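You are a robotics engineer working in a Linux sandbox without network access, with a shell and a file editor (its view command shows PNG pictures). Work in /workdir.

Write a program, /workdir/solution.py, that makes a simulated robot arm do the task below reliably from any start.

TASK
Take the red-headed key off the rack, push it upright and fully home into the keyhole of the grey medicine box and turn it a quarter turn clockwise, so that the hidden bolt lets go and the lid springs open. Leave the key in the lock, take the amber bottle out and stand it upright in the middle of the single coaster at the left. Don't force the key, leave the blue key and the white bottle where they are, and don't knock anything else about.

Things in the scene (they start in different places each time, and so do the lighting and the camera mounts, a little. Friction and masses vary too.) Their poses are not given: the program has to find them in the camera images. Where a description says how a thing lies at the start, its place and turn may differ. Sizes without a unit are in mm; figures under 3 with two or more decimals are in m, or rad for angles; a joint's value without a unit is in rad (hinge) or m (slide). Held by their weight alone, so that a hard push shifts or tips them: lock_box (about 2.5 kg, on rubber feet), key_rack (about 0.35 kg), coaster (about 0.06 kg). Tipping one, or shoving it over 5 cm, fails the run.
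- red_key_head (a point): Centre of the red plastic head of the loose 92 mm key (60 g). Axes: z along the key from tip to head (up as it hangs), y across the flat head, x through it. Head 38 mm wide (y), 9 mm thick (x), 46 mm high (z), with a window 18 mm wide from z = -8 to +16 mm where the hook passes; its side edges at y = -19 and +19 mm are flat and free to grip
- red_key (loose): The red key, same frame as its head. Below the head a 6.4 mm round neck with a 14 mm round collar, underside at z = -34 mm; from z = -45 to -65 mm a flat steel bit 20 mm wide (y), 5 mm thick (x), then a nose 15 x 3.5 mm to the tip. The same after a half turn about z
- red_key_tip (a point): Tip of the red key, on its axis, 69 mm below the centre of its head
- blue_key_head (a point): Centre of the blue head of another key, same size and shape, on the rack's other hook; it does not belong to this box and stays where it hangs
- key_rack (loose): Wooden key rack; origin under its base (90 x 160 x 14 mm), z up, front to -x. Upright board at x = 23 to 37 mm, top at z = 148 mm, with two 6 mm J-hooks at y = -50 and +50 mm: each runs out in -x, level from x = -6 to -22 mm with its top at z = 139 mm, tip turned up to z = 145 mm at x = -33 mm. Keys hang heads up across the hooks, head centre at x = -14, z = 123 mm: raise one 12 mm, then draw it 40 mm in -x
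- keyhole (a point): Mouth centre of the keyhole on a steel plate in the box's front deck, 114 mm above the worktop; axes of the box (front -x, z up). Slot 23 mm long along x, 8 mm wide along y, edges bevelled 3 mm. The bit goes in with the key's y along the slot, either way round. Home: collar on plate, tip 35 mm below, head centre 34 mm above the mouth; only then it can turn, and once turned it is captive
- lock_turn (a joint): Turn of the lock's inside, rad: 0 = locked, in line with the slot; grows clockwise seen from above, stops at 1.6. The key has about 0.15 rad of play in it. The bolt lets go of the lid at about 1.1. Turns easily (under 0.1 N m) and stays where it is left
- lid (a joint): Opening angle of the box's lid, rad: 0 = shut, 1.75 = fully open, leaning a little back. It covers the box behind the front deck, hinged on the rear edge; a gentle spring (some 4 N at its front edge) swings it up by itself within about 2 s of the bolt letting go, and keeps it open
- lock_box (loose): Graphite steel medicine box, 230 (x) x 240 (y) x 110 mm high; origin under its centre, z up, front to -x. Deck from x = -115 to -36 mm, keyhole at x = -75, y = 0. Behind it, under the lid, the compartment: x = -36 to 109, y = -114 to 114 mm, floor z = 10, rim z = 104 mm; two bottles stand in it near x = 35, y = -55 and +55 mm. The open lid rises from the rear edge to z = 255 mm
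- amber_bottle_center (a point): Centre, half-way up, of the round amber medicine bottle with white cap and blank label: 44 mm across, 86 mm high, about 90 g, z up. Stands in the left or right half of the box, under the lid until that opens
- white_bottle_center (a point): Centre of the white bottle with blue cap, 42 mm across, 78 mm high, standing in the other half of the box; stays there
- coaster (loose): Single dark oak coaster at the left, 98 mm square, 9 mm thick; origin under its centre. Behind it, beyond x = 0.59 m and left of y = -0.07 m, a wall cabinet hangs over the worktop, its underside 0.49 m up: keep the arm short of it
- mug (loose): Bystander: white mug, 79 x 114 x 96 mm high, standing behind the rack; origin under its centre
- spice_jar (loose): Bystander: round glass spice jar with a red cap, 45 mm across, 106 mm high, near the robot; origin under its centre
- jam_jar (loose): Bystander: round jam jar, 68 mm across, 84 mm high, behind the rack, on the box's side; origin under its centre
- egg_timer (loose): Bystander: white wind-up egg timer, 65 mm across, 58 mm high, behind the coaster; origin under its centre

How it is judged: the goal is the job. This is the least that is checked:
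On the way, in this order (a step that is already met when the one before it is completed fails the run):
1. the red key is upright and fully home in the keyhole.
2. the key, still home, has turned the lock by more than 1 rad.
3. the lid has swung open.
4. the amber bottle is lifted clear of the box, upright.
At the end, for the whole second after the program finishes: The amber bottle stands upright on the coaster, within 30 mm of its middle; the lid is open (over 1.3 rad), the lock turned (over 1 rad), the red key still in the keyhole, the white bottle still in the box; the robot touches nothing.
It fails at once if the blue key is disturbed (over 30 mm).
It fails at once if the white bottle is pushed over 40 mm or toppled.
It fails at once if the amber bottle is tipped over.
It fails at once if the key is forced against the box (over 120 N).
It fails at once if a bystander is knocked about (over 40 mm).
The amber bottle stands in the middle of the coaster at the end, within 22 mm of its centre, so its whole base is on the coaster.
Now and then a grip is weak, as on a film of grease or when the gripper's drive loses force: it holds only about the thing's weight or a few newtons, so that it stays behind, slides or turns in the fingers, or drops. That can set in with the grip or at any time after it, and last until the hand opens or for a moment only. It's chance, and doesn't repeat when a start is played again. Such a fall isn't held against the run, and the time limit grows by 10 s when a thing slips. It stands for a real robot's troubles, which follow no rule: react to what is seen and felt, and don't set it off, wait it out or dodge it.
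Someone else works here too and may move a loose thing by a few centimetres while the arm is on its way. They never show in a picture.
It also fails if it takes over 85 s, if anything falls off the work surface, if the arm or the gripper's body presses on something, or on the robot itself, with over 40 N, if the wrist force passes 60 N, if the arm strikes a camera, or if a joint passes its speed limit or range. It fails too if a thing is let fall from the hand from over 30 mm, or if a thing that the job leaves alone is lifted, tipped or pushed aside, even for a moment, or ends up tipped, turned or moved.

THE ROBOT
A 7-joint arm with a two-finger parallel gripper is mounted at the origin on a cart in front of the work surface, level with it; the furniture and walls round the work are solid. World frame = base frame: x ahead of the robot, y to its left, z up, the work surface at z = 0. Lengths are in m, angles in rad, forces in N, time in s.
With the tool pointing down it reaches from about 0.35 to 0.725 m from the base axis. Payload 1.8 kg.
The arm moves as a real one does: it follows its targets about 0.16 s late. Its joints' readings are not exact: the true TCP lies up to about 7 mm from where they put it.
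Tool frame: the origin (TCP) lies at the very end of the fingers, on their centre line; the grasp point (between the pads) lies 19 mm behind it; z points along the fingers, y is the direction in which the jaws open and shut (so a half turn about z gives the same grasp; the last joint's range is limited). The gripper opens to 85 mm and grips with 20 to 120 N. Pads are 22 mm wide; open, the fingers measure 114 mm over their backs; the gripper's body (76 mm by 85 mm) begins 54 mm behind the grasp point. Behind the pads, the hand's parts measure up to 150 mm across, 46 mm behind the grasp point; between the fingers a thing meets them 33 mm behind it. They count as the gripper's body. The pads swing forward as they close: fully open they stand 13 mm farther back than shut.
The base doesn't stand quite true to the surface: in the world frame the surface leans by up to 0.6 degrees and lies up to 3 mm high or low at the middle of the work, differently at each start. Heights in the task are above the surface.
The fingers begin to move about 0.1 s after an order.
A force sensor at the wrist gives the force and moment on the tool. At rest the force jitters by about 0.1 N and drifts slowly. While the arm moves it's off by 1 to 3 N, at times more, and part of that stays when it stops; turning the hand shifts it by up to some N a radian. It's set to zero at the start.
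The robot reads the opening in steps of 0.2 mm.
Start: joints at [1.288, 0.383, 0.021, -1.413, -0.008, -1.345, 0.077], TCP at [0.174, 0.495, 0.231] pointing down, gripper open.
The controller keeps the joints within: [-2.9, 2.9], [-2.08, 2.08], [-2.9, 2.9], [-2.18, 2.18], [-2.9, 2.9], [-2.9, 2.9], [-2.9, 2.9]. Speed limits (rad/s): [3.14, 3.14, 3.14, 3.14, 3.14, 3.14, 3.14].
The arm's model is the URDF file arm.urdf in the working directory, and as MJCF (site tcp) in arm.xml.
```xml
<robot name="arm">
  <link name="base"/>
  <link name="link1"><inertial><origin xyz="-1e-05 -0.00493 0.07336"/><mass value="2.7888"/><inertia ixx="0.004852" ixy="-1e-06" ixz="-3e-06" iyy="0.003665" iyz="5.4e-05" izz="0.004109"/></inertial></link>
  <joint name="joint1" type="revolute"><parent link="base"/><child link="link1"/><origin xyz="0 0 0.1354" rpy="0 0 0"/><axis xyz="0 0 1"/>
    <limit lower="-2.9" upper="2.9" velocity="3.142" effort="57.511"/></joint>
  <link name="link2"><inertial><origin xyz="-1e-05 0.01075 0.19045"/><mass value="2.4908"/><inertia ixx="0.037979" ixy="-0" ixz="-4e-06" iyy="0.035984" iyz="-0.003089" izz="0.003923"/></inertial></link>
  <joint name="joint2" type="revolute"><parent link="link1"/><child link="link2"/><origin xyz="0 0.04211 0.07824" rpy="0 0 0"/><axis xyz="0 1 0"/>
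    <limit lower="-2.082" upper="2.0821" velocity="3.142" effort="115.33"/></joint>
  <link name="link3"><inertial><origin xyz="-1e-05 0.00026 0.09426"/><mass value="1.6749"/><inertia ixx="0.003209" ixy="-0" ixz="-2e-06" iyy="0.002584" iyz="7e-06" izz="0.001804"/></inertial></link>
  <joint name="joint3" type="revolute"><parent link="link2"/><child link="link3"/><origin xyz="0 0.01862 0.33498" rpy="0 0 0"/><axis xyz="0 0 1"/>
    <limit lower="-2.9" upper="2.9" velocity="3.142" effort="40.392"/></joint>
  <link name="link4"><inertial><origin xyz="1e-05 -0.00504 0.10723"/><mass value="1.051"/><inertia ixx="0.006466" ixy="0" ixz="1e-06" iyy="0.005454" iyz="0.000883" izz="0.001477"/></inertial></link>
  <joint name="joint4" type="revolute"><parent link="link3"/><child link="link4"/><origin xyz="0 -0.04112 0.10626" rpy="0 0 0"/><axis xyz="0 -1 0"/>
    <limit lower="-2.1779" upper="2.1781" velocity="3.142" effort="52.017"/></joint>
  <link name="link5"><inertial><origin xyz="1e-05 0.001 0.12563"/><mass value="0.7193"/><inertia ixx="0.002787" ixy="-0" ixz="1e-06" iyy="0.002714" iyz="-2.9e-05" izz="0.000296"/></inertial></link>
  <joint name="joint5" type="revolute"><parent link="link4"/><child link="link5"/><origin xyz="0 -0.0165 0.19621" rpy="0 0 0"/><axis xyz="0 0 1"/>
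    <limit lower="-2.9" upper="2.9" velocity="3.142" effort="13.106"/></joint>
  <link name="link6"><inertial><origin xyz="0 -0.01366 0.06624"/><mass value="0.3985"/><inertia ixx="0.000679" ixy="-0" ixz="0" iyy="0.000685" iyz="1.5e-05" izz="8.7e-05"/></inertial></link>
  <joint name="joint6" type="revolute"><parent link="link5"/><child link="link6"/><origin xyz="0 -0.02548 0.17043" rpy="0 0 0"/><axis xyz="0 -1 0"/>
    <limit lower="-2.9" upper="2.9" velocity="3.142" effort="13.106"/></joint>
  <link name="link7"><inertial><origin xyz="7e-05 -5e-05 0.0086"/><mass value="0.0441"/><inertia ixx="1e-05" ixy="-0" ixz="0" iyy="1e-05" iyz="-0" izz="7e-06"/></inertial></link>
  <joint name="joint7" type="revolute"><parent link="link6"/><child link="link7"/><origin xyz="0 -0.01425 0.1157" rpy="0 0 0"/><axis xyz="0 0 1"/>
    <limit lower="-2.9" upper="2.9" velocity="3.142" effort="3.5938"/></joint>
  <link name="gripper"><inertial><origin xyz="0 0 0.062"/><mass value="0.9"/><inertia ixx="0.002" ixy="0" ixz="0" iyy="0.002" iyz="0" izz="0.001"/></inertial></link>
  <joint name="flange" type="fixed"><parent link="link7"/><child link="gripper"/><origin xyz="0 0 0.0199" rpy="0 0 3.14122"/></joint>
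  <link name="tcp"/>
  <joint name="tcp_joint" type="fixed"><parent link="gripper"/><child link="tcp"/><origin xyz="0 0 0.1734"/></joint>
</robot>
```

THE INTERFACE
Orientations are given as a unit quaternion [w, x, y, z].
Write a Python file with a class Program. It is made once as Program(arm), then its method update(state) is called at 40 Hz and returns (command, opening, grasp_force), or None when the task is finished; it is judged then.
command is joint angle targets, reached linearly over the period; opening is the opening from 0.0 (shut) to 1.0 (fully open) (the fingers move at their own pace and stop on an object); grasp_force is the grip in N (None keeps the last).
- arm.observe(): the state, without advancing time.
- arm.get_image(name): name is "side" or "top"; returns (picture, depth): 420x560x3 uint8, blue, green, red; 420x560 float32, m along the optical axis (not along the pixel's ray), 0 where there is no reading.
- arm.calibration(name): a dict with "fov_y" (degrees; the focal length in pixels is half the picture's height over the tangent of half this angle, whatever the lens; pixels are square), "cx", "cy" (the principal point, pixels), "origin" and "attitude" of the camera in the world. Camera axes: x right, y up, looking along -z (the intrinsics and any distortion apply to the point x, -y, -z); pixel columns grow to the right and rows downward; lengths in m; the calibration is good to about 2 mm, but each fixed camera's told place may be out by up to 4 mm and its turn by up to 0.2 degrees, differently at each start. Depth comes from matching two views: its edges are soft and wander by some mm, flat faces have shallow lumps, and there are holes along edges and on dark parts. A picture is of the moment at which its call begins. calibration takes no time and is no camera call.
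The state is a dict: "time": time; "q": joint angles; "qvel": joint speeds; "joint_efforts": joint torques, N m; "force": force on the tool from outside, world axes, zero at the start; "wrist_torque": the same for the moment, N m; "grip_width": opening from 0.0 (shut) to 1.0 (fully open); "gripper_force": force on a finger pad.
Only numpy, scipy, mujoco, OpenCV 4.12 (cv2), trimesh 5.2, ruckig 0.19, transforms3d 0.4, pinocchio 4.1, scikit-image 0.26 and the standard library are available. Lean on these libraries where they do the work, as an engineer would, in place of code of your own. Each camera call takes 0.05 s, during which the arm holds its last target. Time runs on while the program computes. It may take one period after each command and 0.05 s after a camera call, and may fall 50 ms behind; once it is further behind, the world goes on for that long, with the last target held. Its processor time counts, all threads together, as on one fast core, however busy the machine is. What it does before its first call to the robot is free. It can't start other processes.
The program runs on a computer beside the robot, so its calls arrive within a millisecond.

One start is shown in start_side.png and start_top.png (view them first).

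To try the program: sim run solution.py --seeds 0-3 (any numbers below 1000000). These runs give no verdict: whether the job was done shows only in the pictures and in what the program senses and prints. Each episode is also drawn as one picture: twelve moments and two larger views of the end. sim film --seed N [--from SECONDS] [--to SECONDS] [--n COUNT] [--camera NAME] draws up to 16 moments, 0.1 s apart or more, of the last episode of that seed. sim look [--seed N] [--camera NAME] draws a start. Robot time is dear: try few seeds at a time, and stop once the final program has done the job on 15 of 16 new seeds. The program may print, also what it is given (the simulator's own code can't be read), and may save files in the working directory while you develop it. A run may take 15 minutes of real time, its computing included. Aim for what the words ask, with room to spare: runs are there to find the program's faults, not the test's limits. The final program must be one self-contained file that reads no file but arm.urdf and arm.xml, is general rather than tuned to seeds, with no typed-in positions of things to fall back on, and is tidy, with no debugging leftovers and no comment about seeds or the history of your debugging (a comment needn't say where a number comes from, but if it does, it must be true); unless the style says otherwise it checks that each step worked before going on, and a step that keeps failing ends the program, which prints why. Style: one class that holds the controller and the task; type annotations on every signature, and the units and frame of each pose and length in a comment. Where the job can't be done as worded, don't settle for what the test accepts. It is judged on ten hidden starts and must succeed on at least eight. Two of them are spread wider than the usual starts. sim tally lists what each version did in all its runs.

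View /workdir/start_side.png

View /workdir/start_top.png

```bash
cd /workdir; ls -la; cat arm.xml; sim --help; sim run --help; sim look --help; sim film --help; nproc; python3 -V
```

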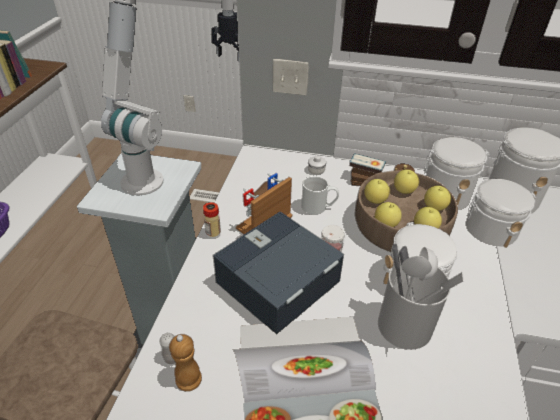

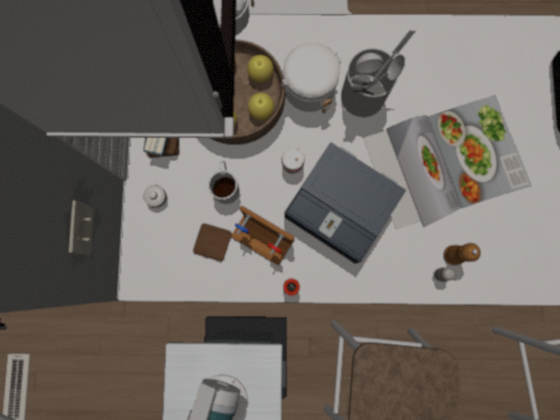

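```text
total 672
drwxr-xr-x  3 agent agent   4096 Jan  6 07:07 .
drwxr-xr-x 23 root  root    4096 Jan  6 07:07 ..
-rw-r--r--  1 agent agent   3451 Jan  1  1970 arm.urdf
-rw-r--r--  1 agent agent   2390 Jan  1  1970 arm.xml
drwxr-xr-x  2 agent agent   4096 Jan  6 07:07 pics
-rw-r--r--  1 agent agent 342327 Jan  1  1970 start_side.png
-rw-r--r--  1 agent agent 319824 Jan  1  1970 start_top.png
<mujoco model="arm">
  <compiler angle="radian" eulerseq="XYZ"/>
  <worldbody>
    <body name="link1" pos="0 0 0.1354" euler="0 0 0">
      <joint name="joint1" axis="0 0 1" range="-2.9 2.9" armature="0.254"/>
      <inertial pos="-1e-05 -0.00493 0.07336" mass="2.7888" fullinertia="0.004852 0.003665 0.004109 -1e-06 -3e-06 5.4e-05"/>
      <body name="link2" pos="0 0.04211 0.07824" euler="0 0 0">
        <joint name="joint2" axis="0 1 0" range="-2.082 2.0821" armature="0.477"/>
        <inertial pos="-1e-05 0.01075 0.19045" mass="2.4908" fullinertia="0.037979 0.035984 0.003923 -0 -4e-06 -0.003089"/>
        <body name="link3" pos="0 0.01862 0.33498" euler="0 0 0">
          <joint name="joint3" axis="0 0 1" range="-2.9 2.9" armature="0.111"/>
          <inertial pos="-1e-05 0.00026 0.09426" mass="1.6749" fullinertia="0.003209 0.002584 0.001804 -0 -2e-06 7e-06"/>
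          <body name="link4" pos="0 -0.04112 0.10626" euler="0 0 0">
            <joint name="joint4" axis="0 -1 0" range="-2.1779 2.1781" armature="0.12"/>
            <inertial pos="1e-05 -0.00504 0.10723" mass="1.051" fullinertia="0.006466 0.005454 0.001477 0 1e-06 0.000883"/>
            <body name="link5" pos="0 -0.0165 0.19621" euler="0 0 0">
              <joint name="joint5" axis="0 0 1" range="-2.9 2.9" armature="0.0252"/>
              <inertial pos="1e-05 0.001 0.12563" mass="0.7193" fullinertia="0.002787 0.002714 0.000296 -0 1e-06 -2.9e-05"/>
              <body name="link6" pos="0 -0.02548 0.17043" euler="0 0 0">
                <joint name="joint6" axis="0 -1 0" range="-2.9 2.9" armature="0.0246"/>
                <inertial pos="0 -0.01366 0.06624" mass="0.3985" fullinertia="0.000679 0.000685 8.7e-05 -0 0 1.5e-05"/>
                <body name="link7" pos="0 -0.01425 0.1157" euler="0 0 0">
                  <joint name="joint7" axis="0 0 1" range="-2.9 2.9" armature="0.00252"/>
                  <inertial pos="7e-05 -5e-05 0.0086" mass="0.0441" fullinertia="1e-05 1e-05 7e-06 -0 0 -0"/>
                  <body name="gripper" pos="0 0 0.0199" euler="0 0 3.14122">
                    <inertial pos="0 0 0.062" mass="0.9" diaginertia="0.002 0.002 0.001"/>
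                    <site name="tcp" pos="0 0 0.1734"/>
                  </body>
                </body>
              </body>
            </body>
          </body>
        </body>
      </body>
    </body>
  </worldbody>
</mujoco>usage: sim [-h] {run,look,film,tally} ...

positional arguments:
  {run,look,film,tally}

options:
  -h, --help            show this help message and exit
usage: sim run [-h] [--seeds SEEDS] [--film] program

positional arguments:
  program

options:
  -h, --help     show this help message and exit
  --seeds SEEDS
  --film
usage: sim look [-h] [--seed SEED] [--camera CAMERA]

options:
  -h, --help       show this help message and exit
  --seed SEED
  --camera CAMERA
usage: sim film [-h] [--seed SEED] [--from START] [--to STOP] [--n N]
                [--camera CAMERA]

options:
  -h, --help       show this help message and exit
  --seed SEED
  --from START
  --to STOP
  --n N
  --camera CAMERA
4
Python 3.13.15
```

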